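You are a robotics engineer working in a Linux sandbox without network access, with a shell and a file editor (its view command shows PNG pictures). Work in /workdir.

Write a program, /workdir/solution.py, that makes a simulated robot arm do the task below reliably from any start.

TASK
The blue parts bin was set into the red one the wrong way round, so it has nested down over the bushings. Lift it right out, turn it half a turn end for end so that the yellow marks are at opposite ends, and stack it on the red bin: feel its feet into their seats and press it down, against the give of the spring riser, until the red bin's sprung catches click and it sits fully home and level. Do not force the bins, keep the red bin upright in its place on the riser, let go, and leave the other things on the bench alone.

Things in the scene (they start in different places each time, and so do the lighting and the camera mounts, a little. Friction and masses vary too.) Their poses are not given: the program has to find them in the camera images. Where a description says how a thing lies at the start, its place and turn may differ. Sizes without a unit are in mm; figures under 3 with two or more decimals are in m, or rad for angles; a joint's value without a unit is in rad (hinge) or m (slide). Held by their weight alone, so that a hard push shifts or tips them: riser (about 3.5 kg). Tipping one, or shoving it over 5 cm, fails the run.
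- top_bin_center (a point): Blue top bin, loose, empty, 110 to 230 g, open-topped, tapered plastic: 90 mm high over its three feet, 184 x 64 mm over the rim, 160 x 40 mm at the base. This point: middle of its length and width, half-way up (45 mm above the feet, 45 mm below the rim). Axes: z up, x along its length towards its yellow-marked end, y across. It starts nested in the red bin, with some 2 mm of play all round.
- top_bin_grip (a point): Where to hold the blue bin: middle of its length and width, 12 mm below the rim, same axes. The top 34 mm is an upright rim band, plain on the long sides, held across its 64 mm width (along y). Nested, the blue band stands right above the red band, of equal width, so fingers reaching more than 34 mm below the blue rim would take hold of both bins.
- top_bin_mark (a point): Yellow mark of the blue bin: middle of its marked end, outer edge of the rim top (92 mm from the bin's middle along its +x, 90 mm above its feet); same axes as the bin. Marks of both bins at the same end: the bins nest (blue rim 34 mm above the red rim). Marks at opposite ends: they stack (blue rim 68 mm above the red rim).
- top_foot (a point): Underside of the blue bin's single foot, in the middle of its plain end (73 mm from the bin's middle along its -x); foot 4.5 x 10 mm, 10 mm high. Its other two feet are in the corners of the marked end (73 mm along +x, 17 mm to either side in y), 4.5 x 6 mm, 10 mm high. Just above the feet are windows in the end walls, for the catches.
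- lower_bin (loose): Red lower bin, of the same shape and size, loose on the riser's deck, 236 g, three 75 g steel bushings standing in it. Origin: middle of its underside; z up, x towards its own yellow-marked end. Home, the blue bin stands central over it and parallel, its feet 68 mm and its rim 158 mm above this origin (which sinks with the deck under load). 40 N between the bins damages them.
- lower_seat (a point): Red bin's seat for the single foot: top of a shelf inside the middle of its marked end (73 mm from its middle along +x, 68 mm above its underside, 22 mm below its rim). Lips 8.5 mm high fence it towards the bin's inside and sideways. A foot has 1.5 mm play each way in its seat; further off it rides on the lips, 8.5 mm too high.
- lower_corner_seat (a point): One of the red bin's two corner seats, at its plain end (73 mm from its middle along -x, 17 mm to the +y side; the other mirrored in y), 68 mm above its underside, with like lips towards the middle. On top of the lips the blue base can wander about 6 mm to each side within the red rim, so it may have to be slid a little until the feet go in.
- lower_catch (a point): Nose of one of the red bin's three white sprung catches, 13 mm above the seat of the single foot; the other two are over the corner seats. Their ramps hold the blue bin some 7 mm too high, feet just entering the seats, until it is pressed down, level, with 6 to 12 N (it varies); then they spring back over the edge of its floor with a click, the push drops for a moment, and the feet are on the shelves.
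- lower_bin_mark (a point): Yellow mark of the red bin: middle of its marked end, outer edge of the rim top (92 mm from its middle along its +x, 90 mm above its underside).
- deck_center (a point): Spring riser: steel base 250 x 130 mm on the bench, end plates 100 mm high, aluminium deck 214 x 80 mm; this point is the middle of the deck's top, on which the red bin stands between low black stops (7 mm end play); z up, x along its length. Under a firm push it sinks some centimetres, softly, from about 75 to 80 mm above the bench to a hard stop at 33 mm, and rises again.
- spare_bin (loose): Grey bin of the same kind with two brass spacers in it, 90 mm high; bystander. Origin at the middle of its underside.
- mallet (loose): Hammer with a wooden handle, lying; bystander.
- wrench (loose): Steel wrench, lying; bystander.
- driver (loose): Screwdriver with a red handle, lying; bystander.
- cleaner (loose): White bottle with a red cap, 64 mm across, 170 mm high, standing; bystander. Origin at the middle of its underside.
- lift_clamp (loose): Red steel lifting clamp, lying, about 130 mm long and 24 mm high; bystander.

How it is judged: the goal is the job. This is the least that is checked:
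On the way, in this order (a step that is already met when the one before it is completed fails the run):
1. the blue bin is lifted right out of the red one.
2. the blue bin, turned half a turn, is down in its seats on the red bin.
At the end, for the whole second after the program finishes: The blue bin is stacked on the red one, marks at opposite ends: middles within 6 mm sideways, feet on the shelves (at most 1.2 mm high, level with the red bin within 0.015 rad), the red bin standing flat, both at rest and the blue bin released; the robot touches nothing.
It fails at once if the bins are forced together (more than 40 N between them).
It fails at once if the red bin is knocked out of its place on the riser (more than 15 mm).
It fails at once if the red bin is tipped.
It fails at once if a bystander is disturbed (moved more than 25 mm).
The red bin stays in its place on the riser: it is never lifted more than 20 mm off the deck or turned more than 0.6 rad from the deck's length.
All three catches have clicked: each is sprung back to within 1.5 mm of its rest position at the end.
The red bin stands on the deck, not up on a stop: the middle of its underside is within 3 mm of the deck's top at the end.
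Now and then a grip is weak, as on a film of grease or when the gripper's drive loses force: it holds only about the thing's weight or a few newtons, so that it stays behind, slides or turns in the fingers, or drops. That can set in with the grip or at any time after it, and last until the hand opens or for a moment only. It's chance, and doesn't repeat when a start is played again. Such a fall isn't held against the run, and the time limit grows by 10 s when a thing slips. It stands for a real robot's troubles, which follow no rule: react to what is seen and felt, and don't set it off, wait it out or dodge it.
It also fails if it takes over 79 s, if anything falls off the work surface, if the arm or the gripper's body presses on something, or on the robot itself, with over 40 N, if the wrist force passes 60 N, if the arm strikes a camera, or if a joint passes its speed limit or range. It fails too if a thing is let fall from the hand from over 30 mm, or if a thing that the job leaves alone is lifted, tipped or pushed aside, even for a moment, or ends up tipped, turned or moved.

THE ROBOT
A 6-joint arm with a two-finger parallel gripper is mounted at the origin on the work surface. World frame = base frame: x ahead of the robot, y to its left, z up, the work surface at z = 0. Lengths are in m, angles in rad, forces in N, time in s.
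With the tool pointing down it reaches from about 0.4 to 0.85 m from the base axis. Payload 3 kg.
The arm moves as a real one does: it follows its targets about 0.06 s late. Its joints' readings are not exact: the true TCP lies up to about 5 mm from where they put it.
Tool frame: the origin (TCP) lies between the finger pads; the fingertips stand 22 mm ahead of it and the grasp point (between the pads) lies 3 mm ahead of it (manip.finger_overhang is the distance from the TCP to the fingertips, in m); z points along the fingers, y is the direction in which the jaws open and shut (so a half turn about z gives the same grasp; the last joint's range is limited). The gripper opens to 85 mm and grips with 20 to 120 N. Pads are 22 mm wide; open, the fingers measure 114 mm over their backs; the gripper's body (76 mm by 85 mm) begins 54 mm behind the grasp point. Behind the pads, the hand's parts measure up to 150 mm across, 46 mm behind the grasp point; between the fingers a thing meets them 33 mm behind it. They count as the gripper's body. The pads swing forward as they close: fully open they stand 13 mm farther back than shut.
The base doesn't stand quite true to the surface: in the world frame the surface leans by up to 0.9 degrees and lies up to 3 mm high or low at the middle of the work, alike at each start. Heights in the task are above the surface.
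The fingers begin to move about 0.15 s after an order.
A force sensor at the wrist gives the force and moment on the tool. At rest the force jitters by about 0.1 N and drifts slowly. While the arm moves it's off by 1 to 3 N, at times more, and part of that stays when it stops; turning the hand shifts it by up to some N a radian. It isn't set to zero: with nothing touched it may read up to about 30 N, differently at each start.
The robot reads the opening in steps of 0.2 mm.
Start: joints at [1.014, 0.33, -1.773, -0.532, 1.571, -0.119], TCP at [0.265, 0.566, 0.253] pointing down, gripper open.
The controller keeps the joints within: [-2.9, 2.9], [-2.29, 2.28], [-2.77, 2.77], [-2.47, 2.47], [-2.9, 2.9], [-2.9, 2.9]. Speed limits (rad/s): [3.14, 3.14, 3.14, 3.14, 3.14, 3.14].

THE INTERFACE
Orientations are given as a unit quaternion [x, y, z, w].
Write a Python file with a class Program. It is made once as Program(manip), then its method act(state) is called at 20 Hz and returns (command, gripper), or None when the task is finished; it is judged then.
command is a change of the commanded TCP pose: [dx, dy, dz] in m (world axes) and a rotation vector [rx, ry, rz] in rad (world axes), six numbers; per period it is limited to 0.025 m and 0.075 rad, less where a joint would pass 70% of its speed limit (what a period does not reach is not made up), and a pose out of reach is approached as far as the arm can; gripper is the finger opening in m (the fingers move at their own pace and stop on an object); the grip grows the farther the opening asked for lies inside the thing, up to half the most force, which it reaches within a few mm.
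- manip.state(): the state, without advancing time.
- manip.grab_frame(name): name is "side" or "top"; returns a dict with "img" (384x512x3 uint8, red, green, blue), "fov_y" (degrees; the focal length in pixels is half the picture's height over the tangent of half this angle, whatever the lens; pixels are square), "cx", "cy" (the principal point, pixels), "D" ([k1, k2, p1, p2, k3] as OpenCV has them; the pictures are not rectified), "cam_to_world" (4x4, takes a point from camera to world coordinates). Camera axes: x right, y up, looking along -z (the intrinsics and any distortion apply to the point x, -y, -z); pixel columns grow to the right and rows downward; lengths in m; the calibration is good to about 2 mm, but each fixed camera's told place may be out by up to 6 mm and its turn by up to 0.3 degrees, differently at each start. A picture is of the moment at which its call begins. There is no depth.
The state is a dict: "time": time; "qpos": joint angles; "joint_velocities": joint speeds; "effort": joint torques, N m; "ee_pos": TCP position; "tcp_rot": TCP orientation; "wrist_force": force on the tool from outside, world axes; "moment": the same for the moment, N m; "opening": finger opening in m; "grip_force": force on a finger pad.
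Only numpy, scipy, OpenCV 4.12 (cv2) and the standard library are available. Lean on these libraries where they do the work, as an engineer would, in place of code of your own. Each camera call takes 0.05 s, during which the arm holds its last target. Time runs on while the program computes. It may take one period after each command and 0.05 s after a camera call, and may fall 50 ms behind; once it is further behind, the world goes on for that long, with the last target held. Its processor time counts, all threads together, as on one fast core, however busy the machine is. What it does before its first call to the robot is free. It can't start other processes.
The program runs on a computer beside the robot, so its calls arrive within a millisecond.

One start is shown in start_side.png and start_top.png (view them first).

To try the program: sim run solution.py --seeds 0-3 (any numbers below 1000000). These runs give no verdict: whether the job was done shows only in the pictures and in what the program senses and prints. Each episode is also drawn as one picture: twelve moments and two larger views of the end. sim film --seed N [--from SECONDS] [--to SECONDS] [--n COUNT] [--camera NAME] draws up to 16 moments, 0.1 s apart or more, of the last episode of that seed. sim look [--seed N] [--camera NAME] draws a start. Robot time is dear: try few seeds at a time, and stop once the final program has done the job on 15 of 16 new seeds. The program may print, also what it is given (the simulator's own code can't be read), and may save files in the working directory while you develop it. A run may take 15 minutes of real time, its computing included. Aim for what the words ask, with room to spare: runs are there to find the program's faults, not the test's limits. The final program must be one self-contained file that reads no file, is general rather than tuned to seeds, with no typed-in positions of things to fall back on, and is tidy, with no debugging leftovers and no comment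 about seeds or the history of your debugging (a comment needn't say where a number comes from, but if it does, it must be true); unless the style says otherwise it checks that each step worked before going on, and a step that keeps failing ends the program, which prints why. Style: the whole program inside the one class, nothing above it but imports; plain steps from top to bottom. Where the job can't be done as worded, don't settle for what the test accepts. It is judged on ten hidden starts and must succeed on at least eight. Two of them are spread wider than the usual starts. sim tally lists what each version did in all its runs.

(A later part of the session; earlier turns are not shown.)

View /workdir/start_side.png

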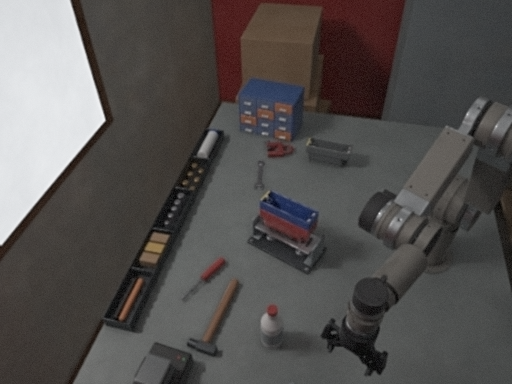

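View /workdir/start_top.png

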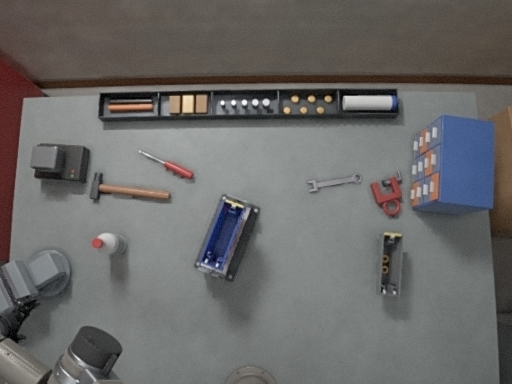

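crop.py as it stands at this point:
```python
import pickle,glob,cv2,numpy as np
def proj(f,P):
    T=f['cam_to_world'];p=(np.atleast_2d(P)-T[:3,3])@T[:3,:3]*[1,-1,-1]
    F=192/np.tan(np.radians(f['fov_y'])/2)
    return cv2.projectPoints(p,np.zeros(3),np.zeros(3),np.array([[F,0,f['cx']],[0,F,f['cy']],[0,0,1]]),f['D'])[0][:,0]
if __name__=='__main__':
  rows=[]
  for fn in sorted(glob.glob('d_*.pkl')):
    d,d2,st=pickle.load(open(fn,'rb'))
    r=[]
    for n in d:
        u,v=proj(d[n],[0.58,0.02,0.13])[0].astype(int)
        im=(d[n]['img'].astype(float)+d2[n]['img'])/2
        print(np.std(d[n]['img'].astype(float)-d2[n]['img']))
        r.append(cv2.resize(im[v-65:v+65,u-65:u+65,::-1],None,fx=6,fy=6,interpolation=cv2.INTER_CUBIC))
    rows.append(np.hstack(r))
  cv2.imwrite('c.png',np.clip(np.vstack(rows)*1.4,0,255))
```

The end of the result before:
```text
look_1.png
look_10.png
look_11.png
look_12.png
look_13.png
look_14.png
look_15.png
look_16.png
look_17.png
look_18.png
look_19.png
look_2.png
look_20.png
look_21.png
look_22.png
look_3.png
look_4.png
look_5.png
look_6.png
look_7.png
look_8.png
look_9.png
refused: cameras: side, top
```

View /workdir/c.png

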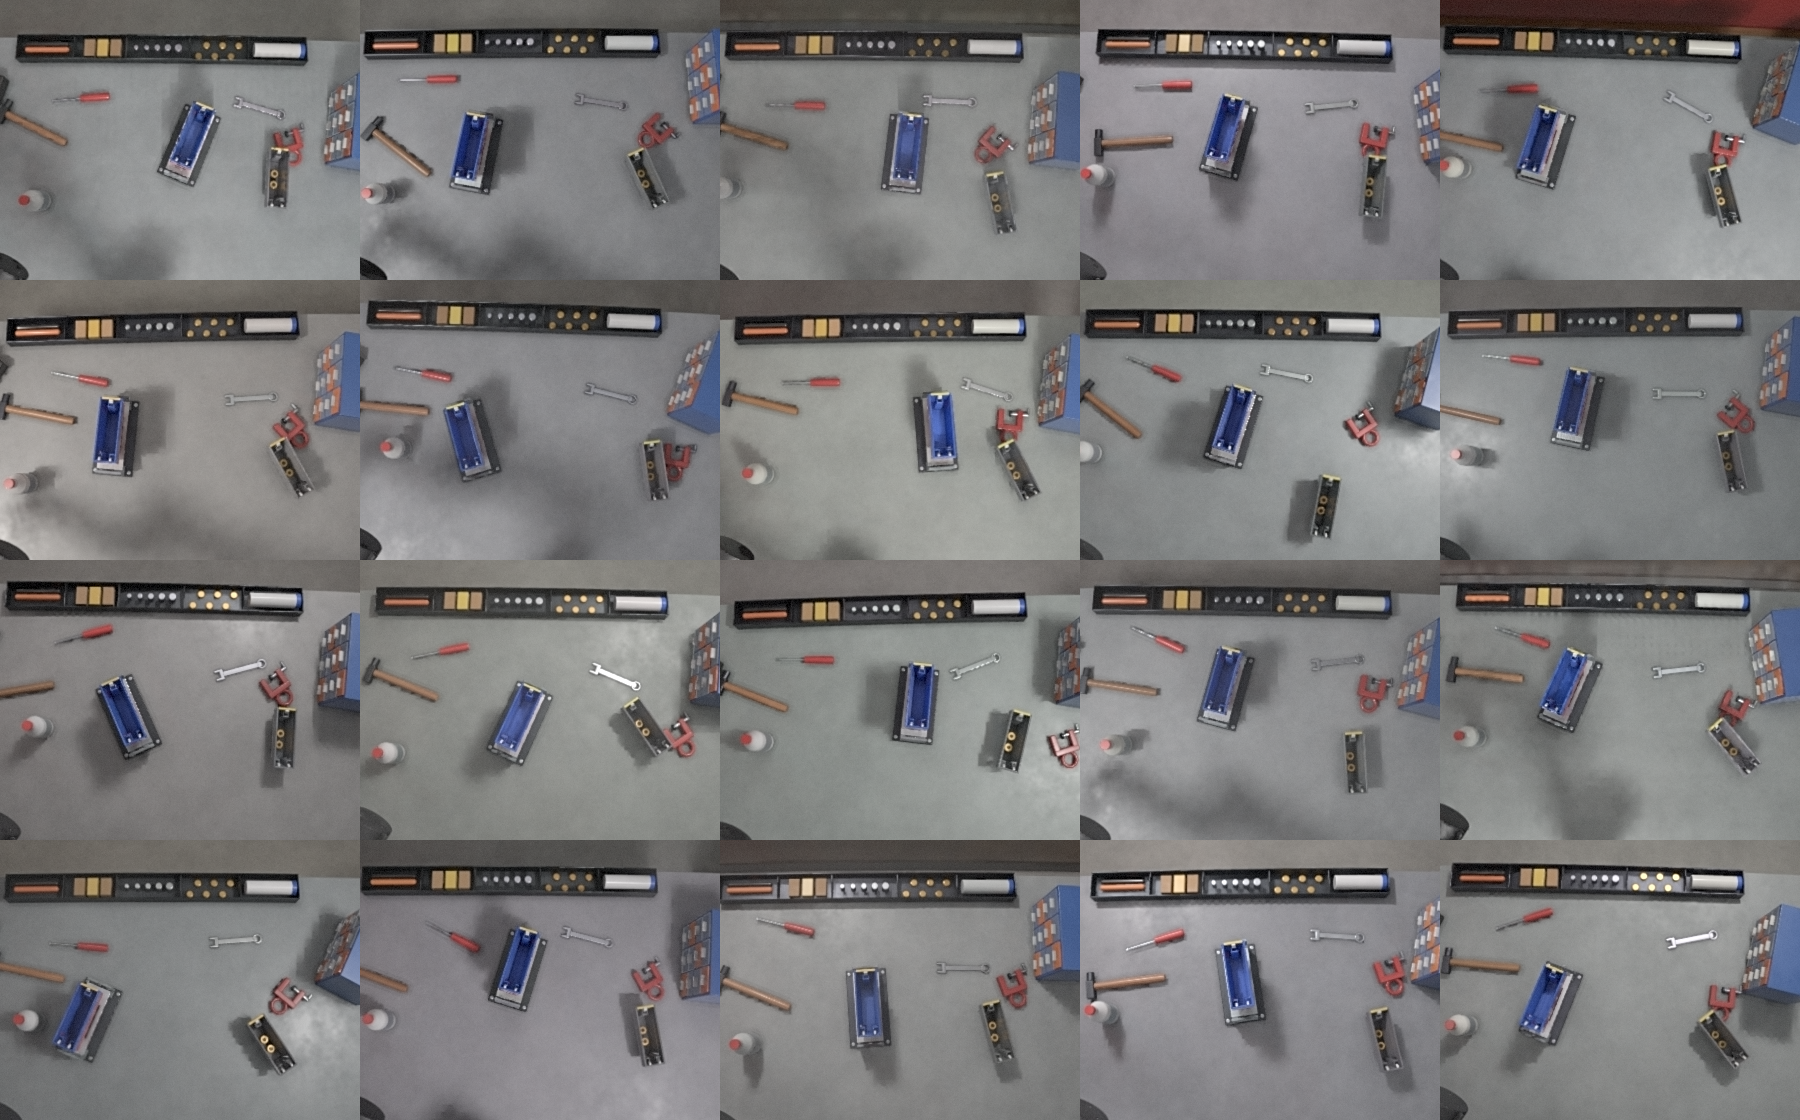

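```bash
cd /workdir; cat > feat.py <<'E'
import pickle,glob,cv2,numpy as np
from crop import proj
rows=[]
for fn,c in zip(sorted(glob.glob('d_*.pkl')),([0.58,0.17,0.15],[0.58,0.04,0.15])):
    d,d2,st=pickle.load(open(fn,'rb'))
    for n in d:
        u,v=proj(d[n],c)[0].astype(int)
        im=(d[n]['img'].astype(np.float32)+d2[n]['img'])[v-45:v+45,u-45:u+45]/2
        r,g,b=im.transpose(2,0,1)
        g3=lambda a:np.dstack([a]*3)
        t=[im[...,::-1]*1.4,g3((b-(r+g)/2)*2+60),g3((r-(g+b)/2)*2+60),g3((np.minimum(r,g)-b)*2+60)]
        rows.append(cv2.resize(np.hstack(t),None,fx=5,fy=5,interpolation=cv2.INTER_NEAREST))
cv2.imwrite('c.png',np.clip(np.vstack(rows),0,255).astype(np.uint8))
E
python3 feat.py
```

View /workdir/c.png

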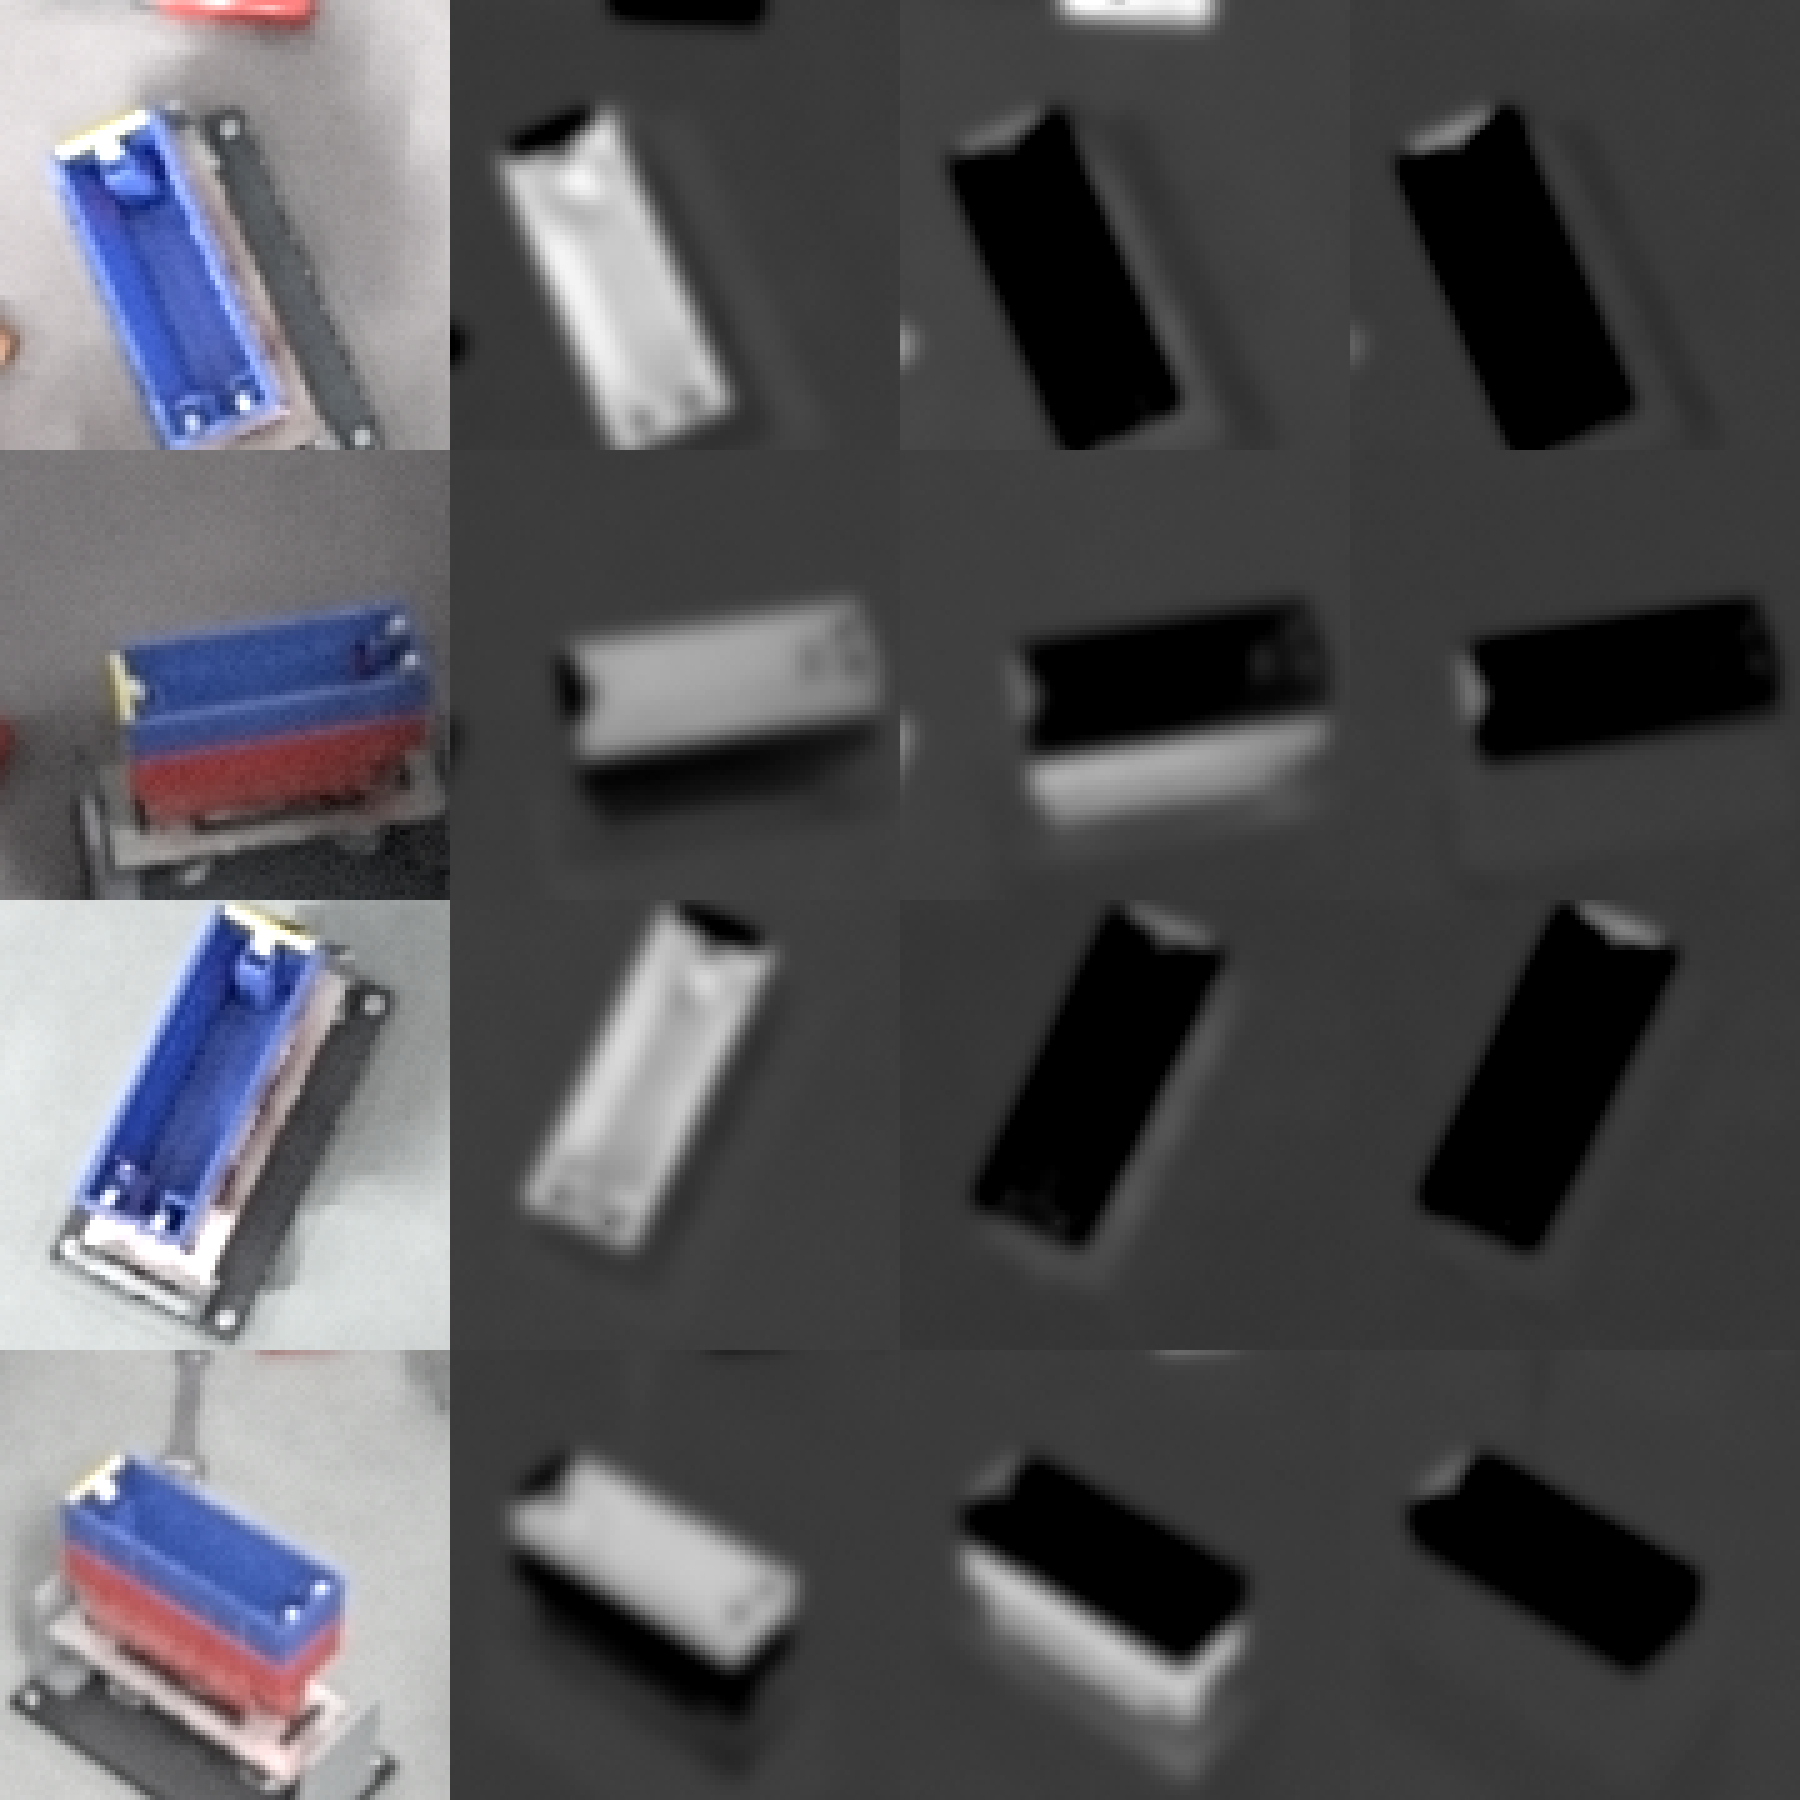

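```bash
cd /workdir; cat > vis.py <<'E'
import numpy as np, cv2, time
from scipy.spatial.transform import Rotation as Rot
from scipy.optimize import least_squares
class V:
    SS=4; BLUR=1.3
    @staticmethod
    def ring(hx,hy,z,x=0.,y=0.):
        return np.array([[x+hx,y+hy,z],[x-hx,y+hy,z],[x-hx,y-hy,z],[x+hx,y-hy,z]])
    def project(s,f,P):
        T=f['cam_to_world'];p=(np.atleast_2d(P)-T[:3,3])@T[:3,:3]*[1,-1,-1]
        F=192/np.tan(np.radians(f['fov_y'])/2)
        return cv2.projectPoints(p,np.zeros(3),np.zeros(3),np.array([[F,0,f['cx']],[0,F,f['cy']],[0,0,1]]),f['D'])[0][:,0]
    def backproject(s,f,uv,z):
        F=192/np.tan(np.radians(f['fov_y'])/2);T=f['cam_to_world']
        n=cv2.undistortPoints(np.asarray(uv,float).reshape(-1,1,2),np.array([[F,0,f['cx']],[0,F,f['cy']],[0,0,1]]),f['D'])[:,0]
        d=np.c_[n[:,0],-n[:,1],-np.ones(len(n))]@T[:3,:3].T
        return T[:3,3]+d*((z-T[2,3])/d[:,2:])
    def coarse(s,f,z=0.2):
        im=f['img'].astype(np.float32);b=im[...,2]-im[...,1]
        n,lab,st,_=cv2.connectedComponentsWithStats((b>25).astype(np.uint8))
        best=None
        for i in range(1,n):
            if st[i,4]<300: continue
            v,u=np.nonzero(lab==i);P=s.backproject(f,np.c_[u,v],z)
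            c,(a,w),ang=cv2.minAreaRect((P[:,:2]*1000).astype(np.float32))
            if a<w:a,w,ang=w,a,ang+90
            e=abs(a-184)+abs(w-68)
            if best is None or e<best[0]:best=(e,c[0]/1000,c[1]/1000,np.radians((ang+90)%180-90))
        return best
E
cat > exp1.py <<'E'
import numpy as np, pickle, time, cv2
from scipy.spatial.transform import Rotation as Rot
#VIS
class Program(V):
    def __init__(s, manip):
        s.m=manip; s.g=s.run(); s.log=[]; s.fr=[]; s.op=0.085; s.tag=''
        np.set_printoptions(precision=4,suppress=True,linewidth=150)
    def act(s, st):
        s.st=st
        if not s.log: s.p=st['ee_pos'].copy(); s.R=Rot.from_quat(st['tcp_rot'])
        s.log.append(dict(st,tag=s.tag,cp=s.p.copy()))
        c=next(s.g,None)
        if c is None: pickle.dump((s.log,s.fr),open('/workdir/e_%d.pkl'%int(time.time()*1000),'wb'))
        return c
    def step(s,p,R):
        c=np.r_[p-s.p,(R*s.R.inv()).as_rotvec()]; s.p=p.copy(); s.R=R
        return c,s.op
    def move(s,p,rv=np.zeros(3),v=0.2,w=0.9):
        p0,R0=s.p.copy(),s.R
        n=int(max(np.linalg.norm(p-p0)/v,np.linalg.norm(rv)/w,0.2)*20)+1
        for i in range(1,n+1):
            a=(1-np.cos(np.pi*i/n))/2
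            yield s.step(p0+a*(p-p0),Rot.from_rotvec(a*np.array(rv))*R0)
    def wait(s,t):
        for i in range(int(t*20)): yield s.step(s.p,s.R)
    def snap(s,tag):
        s.fr.append((tag,{n:s.m.grab_frame(n) for n in('top','side')},s.st)); s.tag=tag
        print(tag,s.st['time'],s.st['ee_pos'],s.p,s.st['qpos'],s.st['wrist_force'],s.st['moment'],s.st['opening'],s.st['grip_force'])
        return s.fr[-1][1]
    def run(s):
        f=s.snap('start'); e,x,y,a=s.coarse(f['top']); print(e,x,y,a)
        Rg=Rot.from_euler('z',a)*Rot.from_euler('x',np.pi)
        yield from s.move(np.array([x,y,0.26]),(Rg*s.R.inv()).as_rotvec(),v=0.25)
        yield from s.wait(.5); s.snap('hover')
        yield from s.move(np.array([x,y,0.192]),v=0.06)
        yield from s.wait(.5); s.snap('down')
        s.op=0.05
        yield from s.wait(1.2); s.snap('grip')
        yield from s.move(s.p+[0,0,0.075],v=0.05)
        yield from s.wait(.5); s.snap('up')
        sg=1 if s.st['qpos'][5]>0 else -1
        yield from s.move(s.p,[0,0,sg*np.pi/2])
        yield from s.wait(.5); s.snap('quarter')
        yield from s.move(s.p,[0,0,sg*np.pi/2])
        yield from s.wait(.5); s.snap('half')
        F0=s.st['wrist_force'][2]
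        for i in range(160):
            yield s.step(s.p-[0,0,0.0006],s.R)
            if s.st['wrist_force'][2]-F0>16: break
        yield from s.wait(.5); s.snap('press')
        while s.st['wrist_force'][2]-F0>2.5: yield s.step(s.p+[0,0,0.001],s.R)
        s.op=0.085
        yield from s.wait(.8); s.snap('open')
        yield from s.move(s.p+[0,0,0.06],v=0.1)
        s.snap('end')
E
mk(){ python3 -c "
open('run_tmp.py','w').write(open('$1').read().replace('#VIS',open('vis.py').read()))"; }; mk exp1.py; sim run run_tmp.py --seeds 1
```

```text
seed 1: ran (24.0 s)
  peaks (forces smoothed over 0.04 s; joint_speed as a share of its limit): {'wrist_N': 16.14, 'joint_speed': 0.45}
  printed:
    start 0.0 [0.2649 0.5658 0.2527] [0.2649 0.5658 0.2527] [ 1.0139  0.3304 -1.7733 -0.5317  1.5708 -0.119 ] [  2.4125 -15.3811  -6.9768] [-0.1537  0.0725 -0.1958] 0.08543200000000001 0.0
    6.163719177246094 0.5427785034179687 0.19905091857910157 0.3996019286651823
    hover 2.45 [0.5428 0.1991 0.2606] [0.5428 0.1991 0.26  ] [ 0.2229  0.2027 -1.919  -0.5524  1.5708 -0.1764] [  1.9535 -15.1126  -6.9298] [-0.0932  0.1185 -0.2546] 0.08507 0.0
    down 4.2 [0.5434 0.1992 0.1931] [0.5428 0.1991 0.192 ] [ 0.2229  0.3289 -2.0187 -0.7797  1.5707 -0.1766] [  1.6181 -16.2429  -2.0806] [-0.5239  0.0904 -0.2894] 0.08507 2.669099297163484
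    grip 5.5 [0.5437 0.1993 0.1934] [0.5428 0.1991 0.192 ] [ 0.2229  0.3289 -2.0187 -0.781   1.5706 -0.1766] [  0.4795 -18.7713   3.232 ] [-1.0261  0.2845 -0.3333] 0.050137 5.3184582106769085
    up 7.65 [0.5429 0.1991 0.2676] [0.5428 0.1991 0.267 ] [ 0.2229  0.1923 -1.9061 -0.5288  1.5708 -0.1766] [  1.9832 -15.5583  -7.0941] [-0.078   0.1115 -0.269 ] 0.049956 0.0
    quarter 10.0 [0.5431 0.1992 0.268 ] [0.5428 0.1991 0.267 ] [ 0.2229  0.1923 -1.9047 -0.5273  1.5708  1.3943] [  1.3971 -14.405   -6.918 ] [ 0.0387  0.0089 -0.0027] 0.049956 0.0
    half 12.35 [0.5464 0.181  0.2674] [0.5428 0.1991 0.267 ] [ 0.1869  0.1858 -1.9118 -0.5244  1.581   2.899 ] [  2.4351 -14.1671  -6.8152] [-0.0512 -0.1212  0.2368] 0.049956 0.0
    press 20.95 [0.5466 0.181  0.1716] [0.5428 0.1991 0.171 ] [ 0.1867  0.3697 -2.0497 -0.8475  1.5813  2.8985] [  2.4549 -14.4763  -5.6969] [-0.0549 -0.1318  0.2308] 0.049956 0.6387122567775805
    open 21.85 [0.5466 0.1809 0.1715] [0.5428 0.1991 0.171 ] [ 0.1867  0.3697 -2.0497 -0.8475  1.5813  2.8985] [  2.5309 -14.5443  -6.6937] [-0.1541 -0.1613  0.2435] 0.08507 0.3059297979643816
    end 22.6 [0.5446 0.1806 0.2253] [0.5428 0.1991 0.231 ] [ 0.1867  0.2522 -1.9817 -0.6545  1.5813  2.8985] [  2.385  -13.0609  -5.7383] [-0.0607 -0.1262  0.2367] 0.08507 0.0
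seed 1 drawn, picture: /workdir/pics/film_3_1.png
1 run
```

View /workdir/pics/film_3_1.png

```bash
cd /workdir; cat > show.py <<'E'
import pickle,glob,cv2,numpy as np,sys
from crop import proj
fn=sys.argv[1] if len(sys.argv)>1 and sys.argv[1]!='-' else sorted(glob.glob('e_*.pkl'))[-1]
log,fr=pickle.load(open(fn,'rb'))[:2]
c=np.r_[log[-1]['ee_pos'][:2],0.19] if len(sys.argv)<3 else np.array(eval(sys.argv[2]))
T=[]
for tag,d,st in fr:
    r=[]
    for n in d:
        u,v=proj(d[n],c)[0].astype(int)
        im=cv2.resize(d[n]['img'][v-55:v+55,u-55:u+55,::-1],None,fx=4,fy=4,interpolation=cv2.INTER_CUBIC)
        r.append(cv2.putText(cv2.convertScaleAbs(im,alpha=1.4),tag,(5,20),0,.7,(0,255,0),2))
    T+=r
T=T[:20]
while len(T)%4:T.append(T[0]*0)
cv2.imwrite('c.png',np.vstack([np.hstack(T[i:i+4]) for i in range(0,len(T),4)]))
E
python3 show.py
```

View /workdir/c.png

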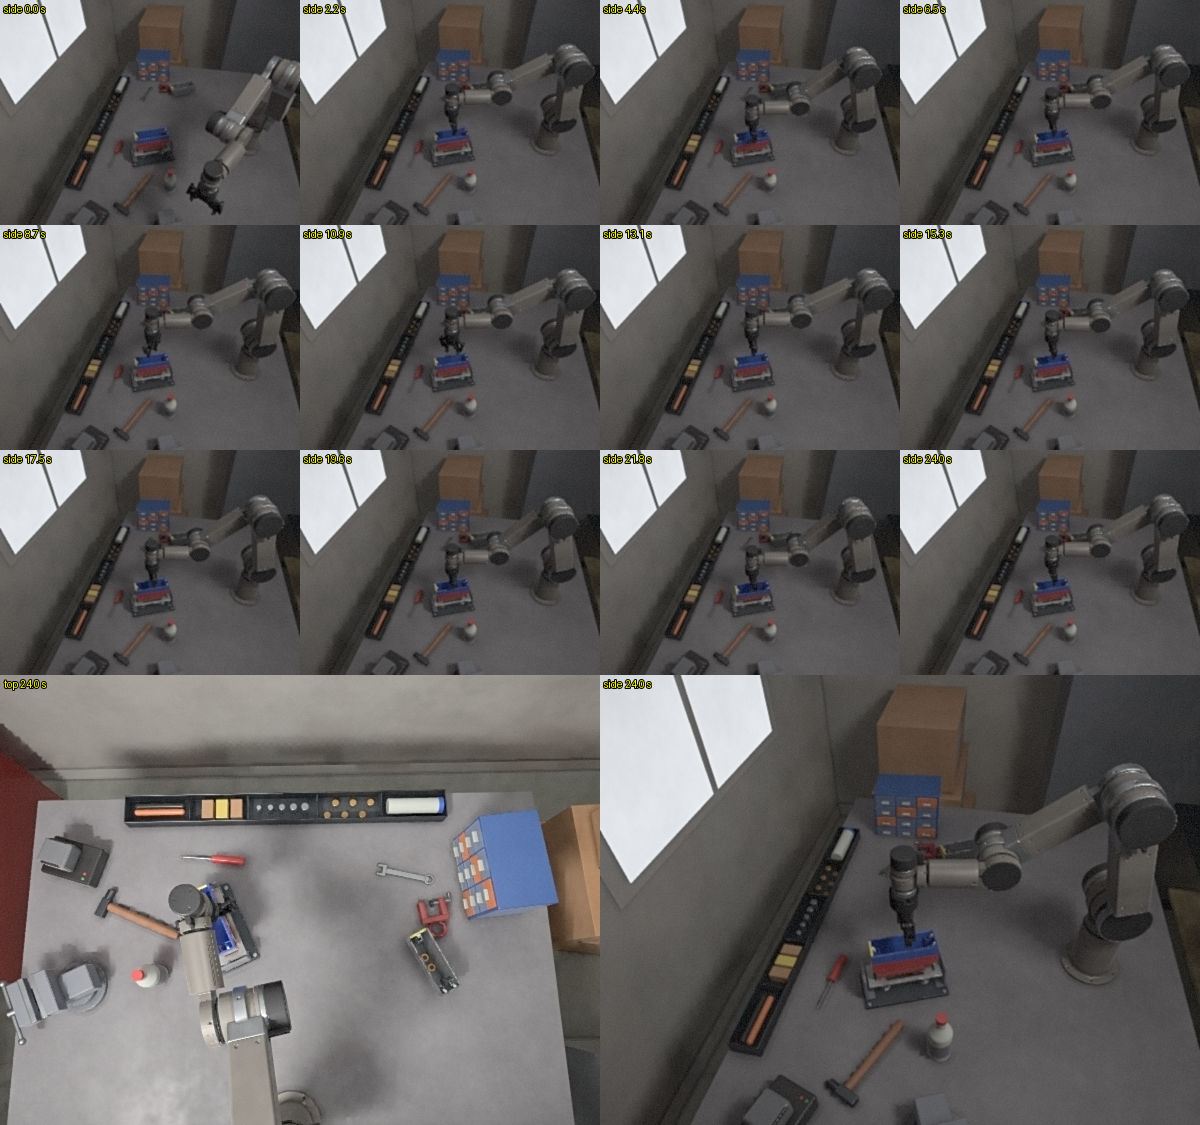

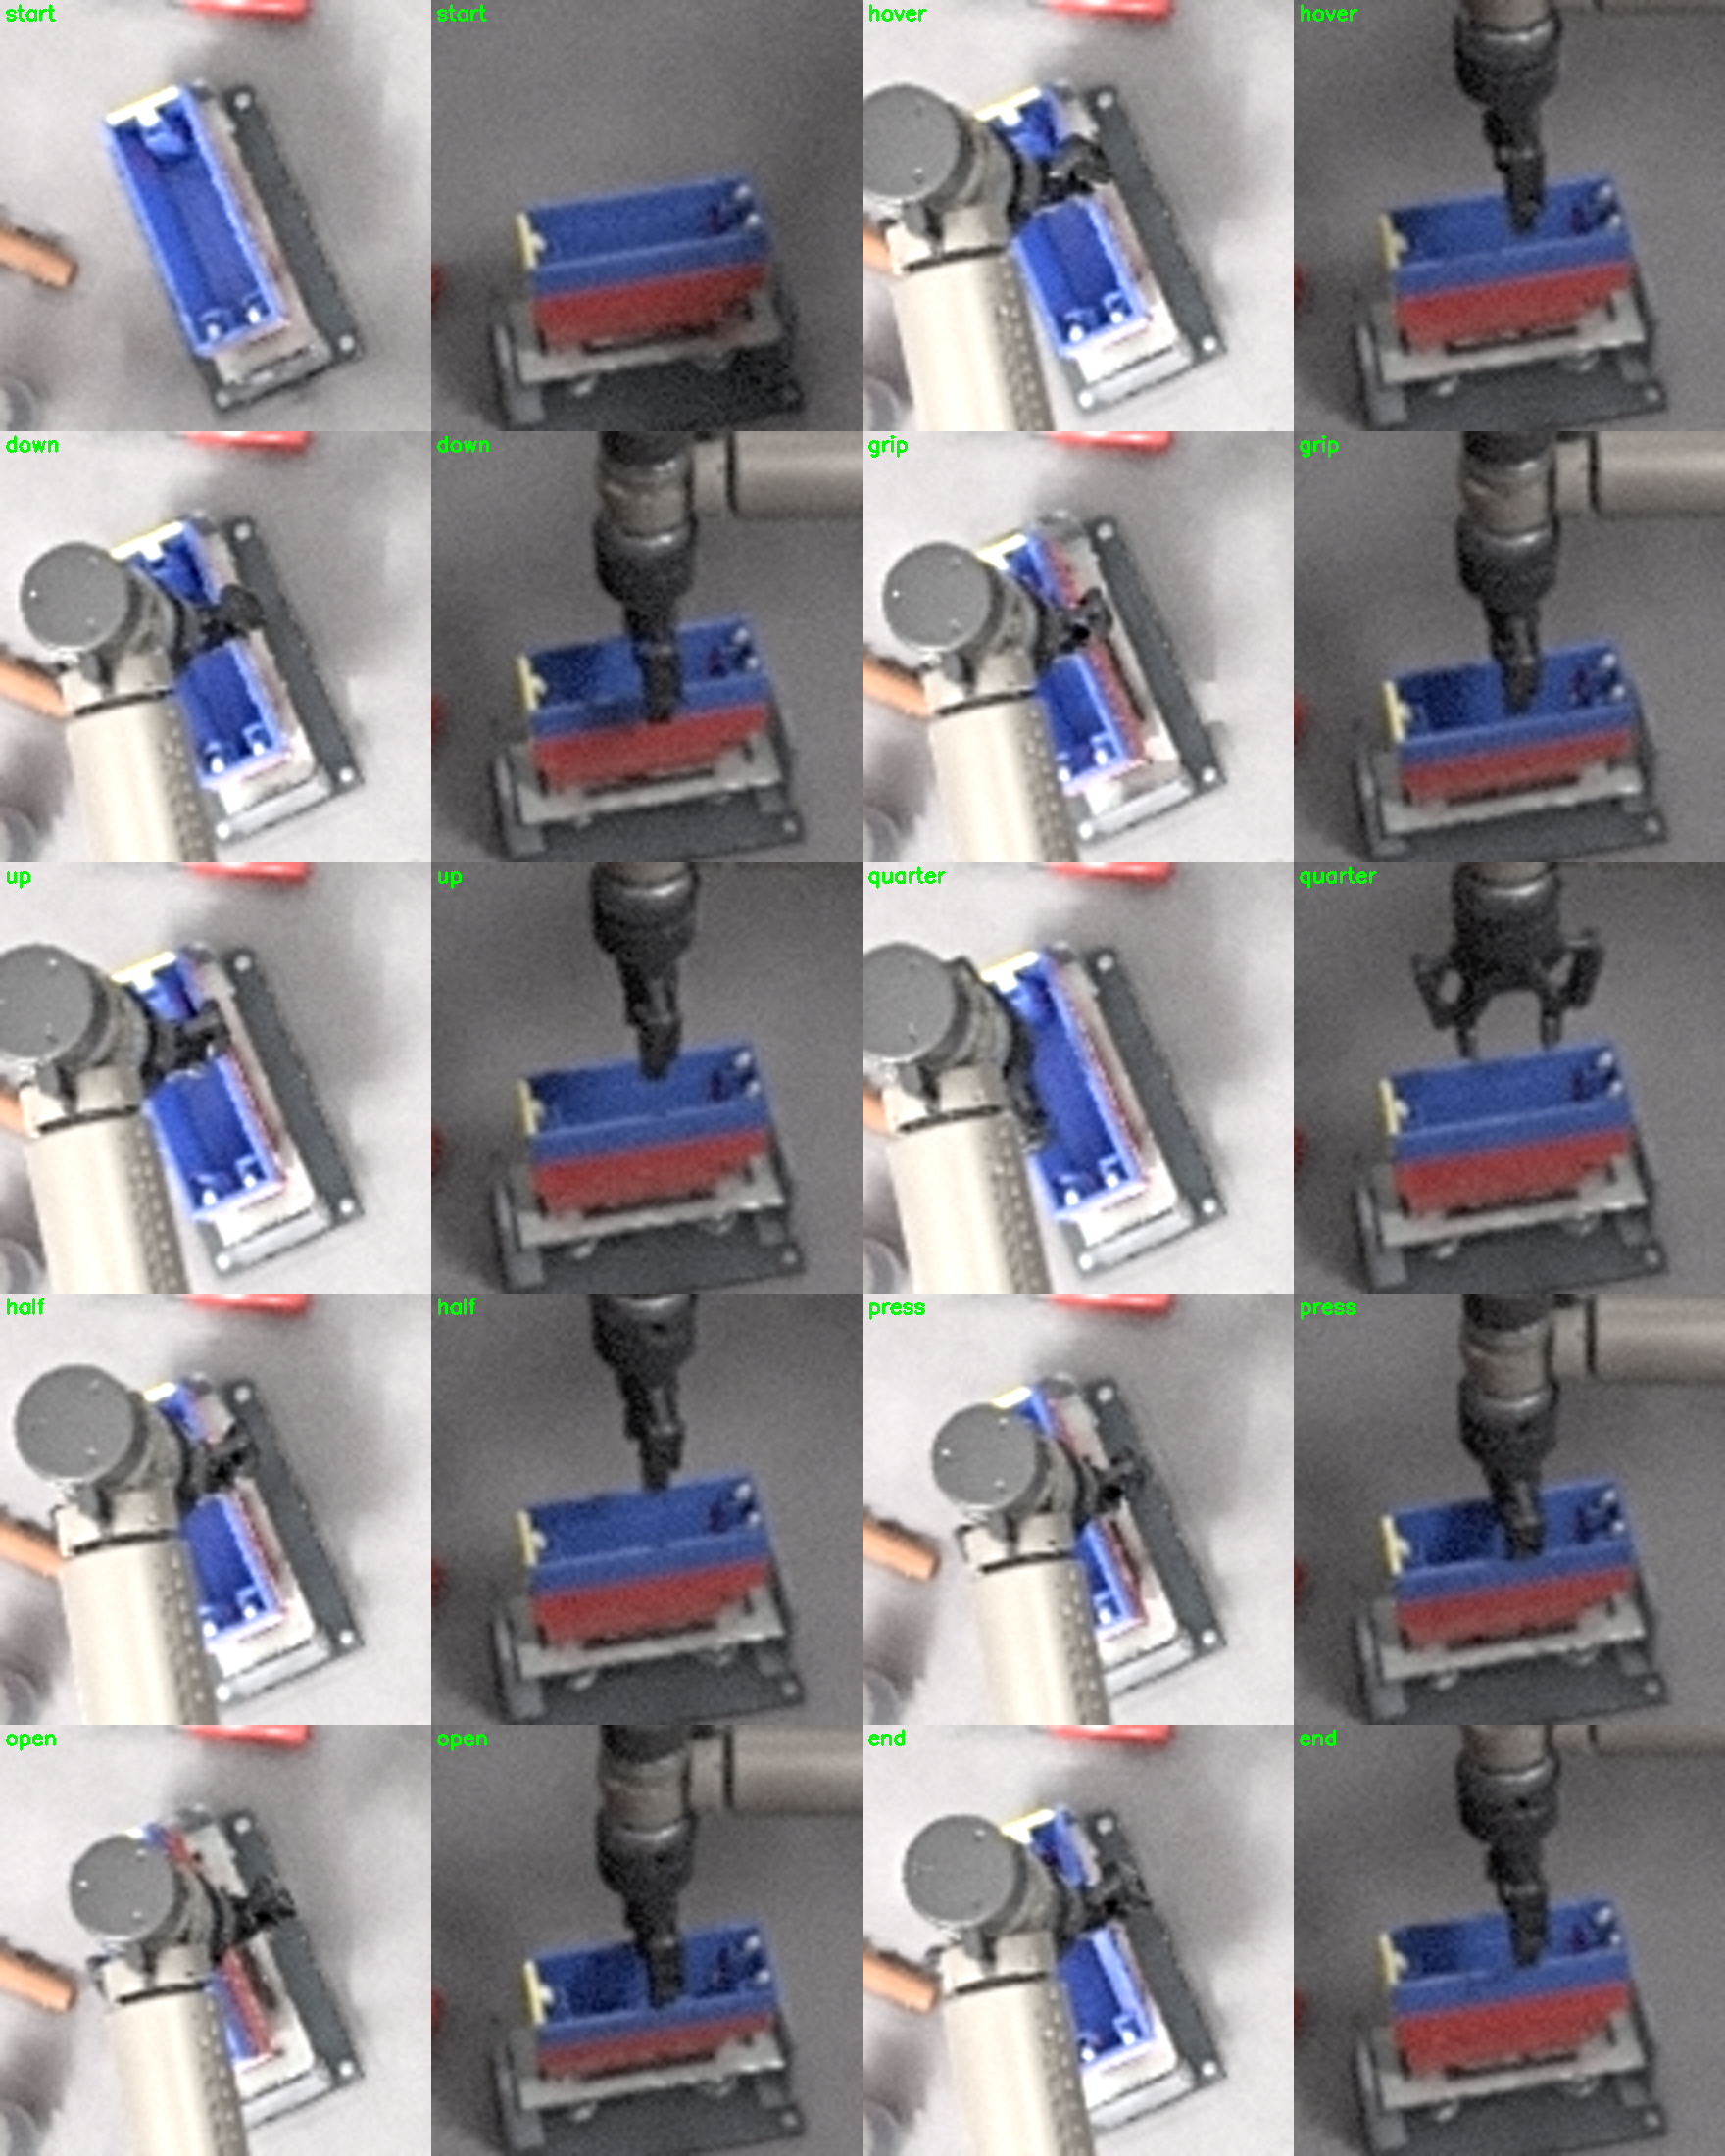

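```bash
cd /workdir; python3 -c "import matplotlib" ; cat > plot.py <<'E'
import pickle,glob,cv2,numpy as np,sys
from scipy.spatial.transform import Rotation as Rot
fn=sys.argv[1] if len(sys.argv)>1 and sys.argv[1]!='-' else sorted(glob.glob('e_*.pkl'))[-1]
log,fr=pickle.load(open(fn,'rb'))[:2]
t0,t1=(float(sys.argv[2]),float(sys.argv[3])) if len(sys.argv)>3 else (0,999)
log=[l for l in log if t0<=l['time']<=t1]
A=lambda k:np.array([l[k] for l in log])
t=A('time')
R=Rot.from_quat(log[-1]['tcp_rot']).as_matrix();u=R[:,0]*np.sign(R[0,0]);B=np.c_[u,np.cross([0,0,1],u),[0,0,1]]
F=A('wrist_force')@B;M=A('moment')@B;P=A('ee_pos')@B*1000
S=[('z',P[:,2:]),('xy',P[:,:2]-P[-1,:2]),('Fz',F[:,2:]-F[0,2]),('Fxy',F[:,:2]-F[0,:2]),('M',M-M[0]),('open',A('opening')[:,None]*1000),('grip',A('grip_force')[:,None]),('q6',A('qpos')[:,5:])]
W,H=1600,190;out=[]
for n,Y in S:
    im=np.full((H,W,3),255,np.uint8);lo,hi=Y.min(),Y.max()+1e-6
    X=lambda tt:60+(tt-t[0])/(t[-1]-t[0])*(W-70)
    for tt in range(int(t[0])+1,int(t[-1])+1):
        cv2.line(im,(int(X(tt)),0),(int(X(tt)),H),(225,)*3);cv2.putText(im,str(tt),(int(X(tt)),H-2),0,.35,(0,0,0))
    for v in np.linspace(lo,hi,5):
        y=int(H-15-(v-lo)/(hi-lo)*(H-25));cv2.line(im,(60,y),(W,y),(225,)*3);cv2.putText(im,'%.2f'%v,(0,y+4),0,.4,(0,0,0))
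    for k in range(Y.shape[1]):
        cv2.polylines(im,[np.c_[X(t),H-15-(Y[:,k]-lo)/(hi-lo)*(H-25)].astype(np.int32)],False,[(0,0,220),(0,150,0),(220,0,0)][k],1,cv2.LINE_AA)
    cv2.putText(im,n,(70,20),0,.6,(0,0,0),2);out.append(im)
cv2.imwrite('p.png',np.vstack(out))
E
python3 plot.py
```

View /workdir/p.png

```text
Traceback (most recent call last):
  File "<string>", line 1, in <module>
    import matplotlib
ModuleNotFoundError: No module named 'matplotlib'
```

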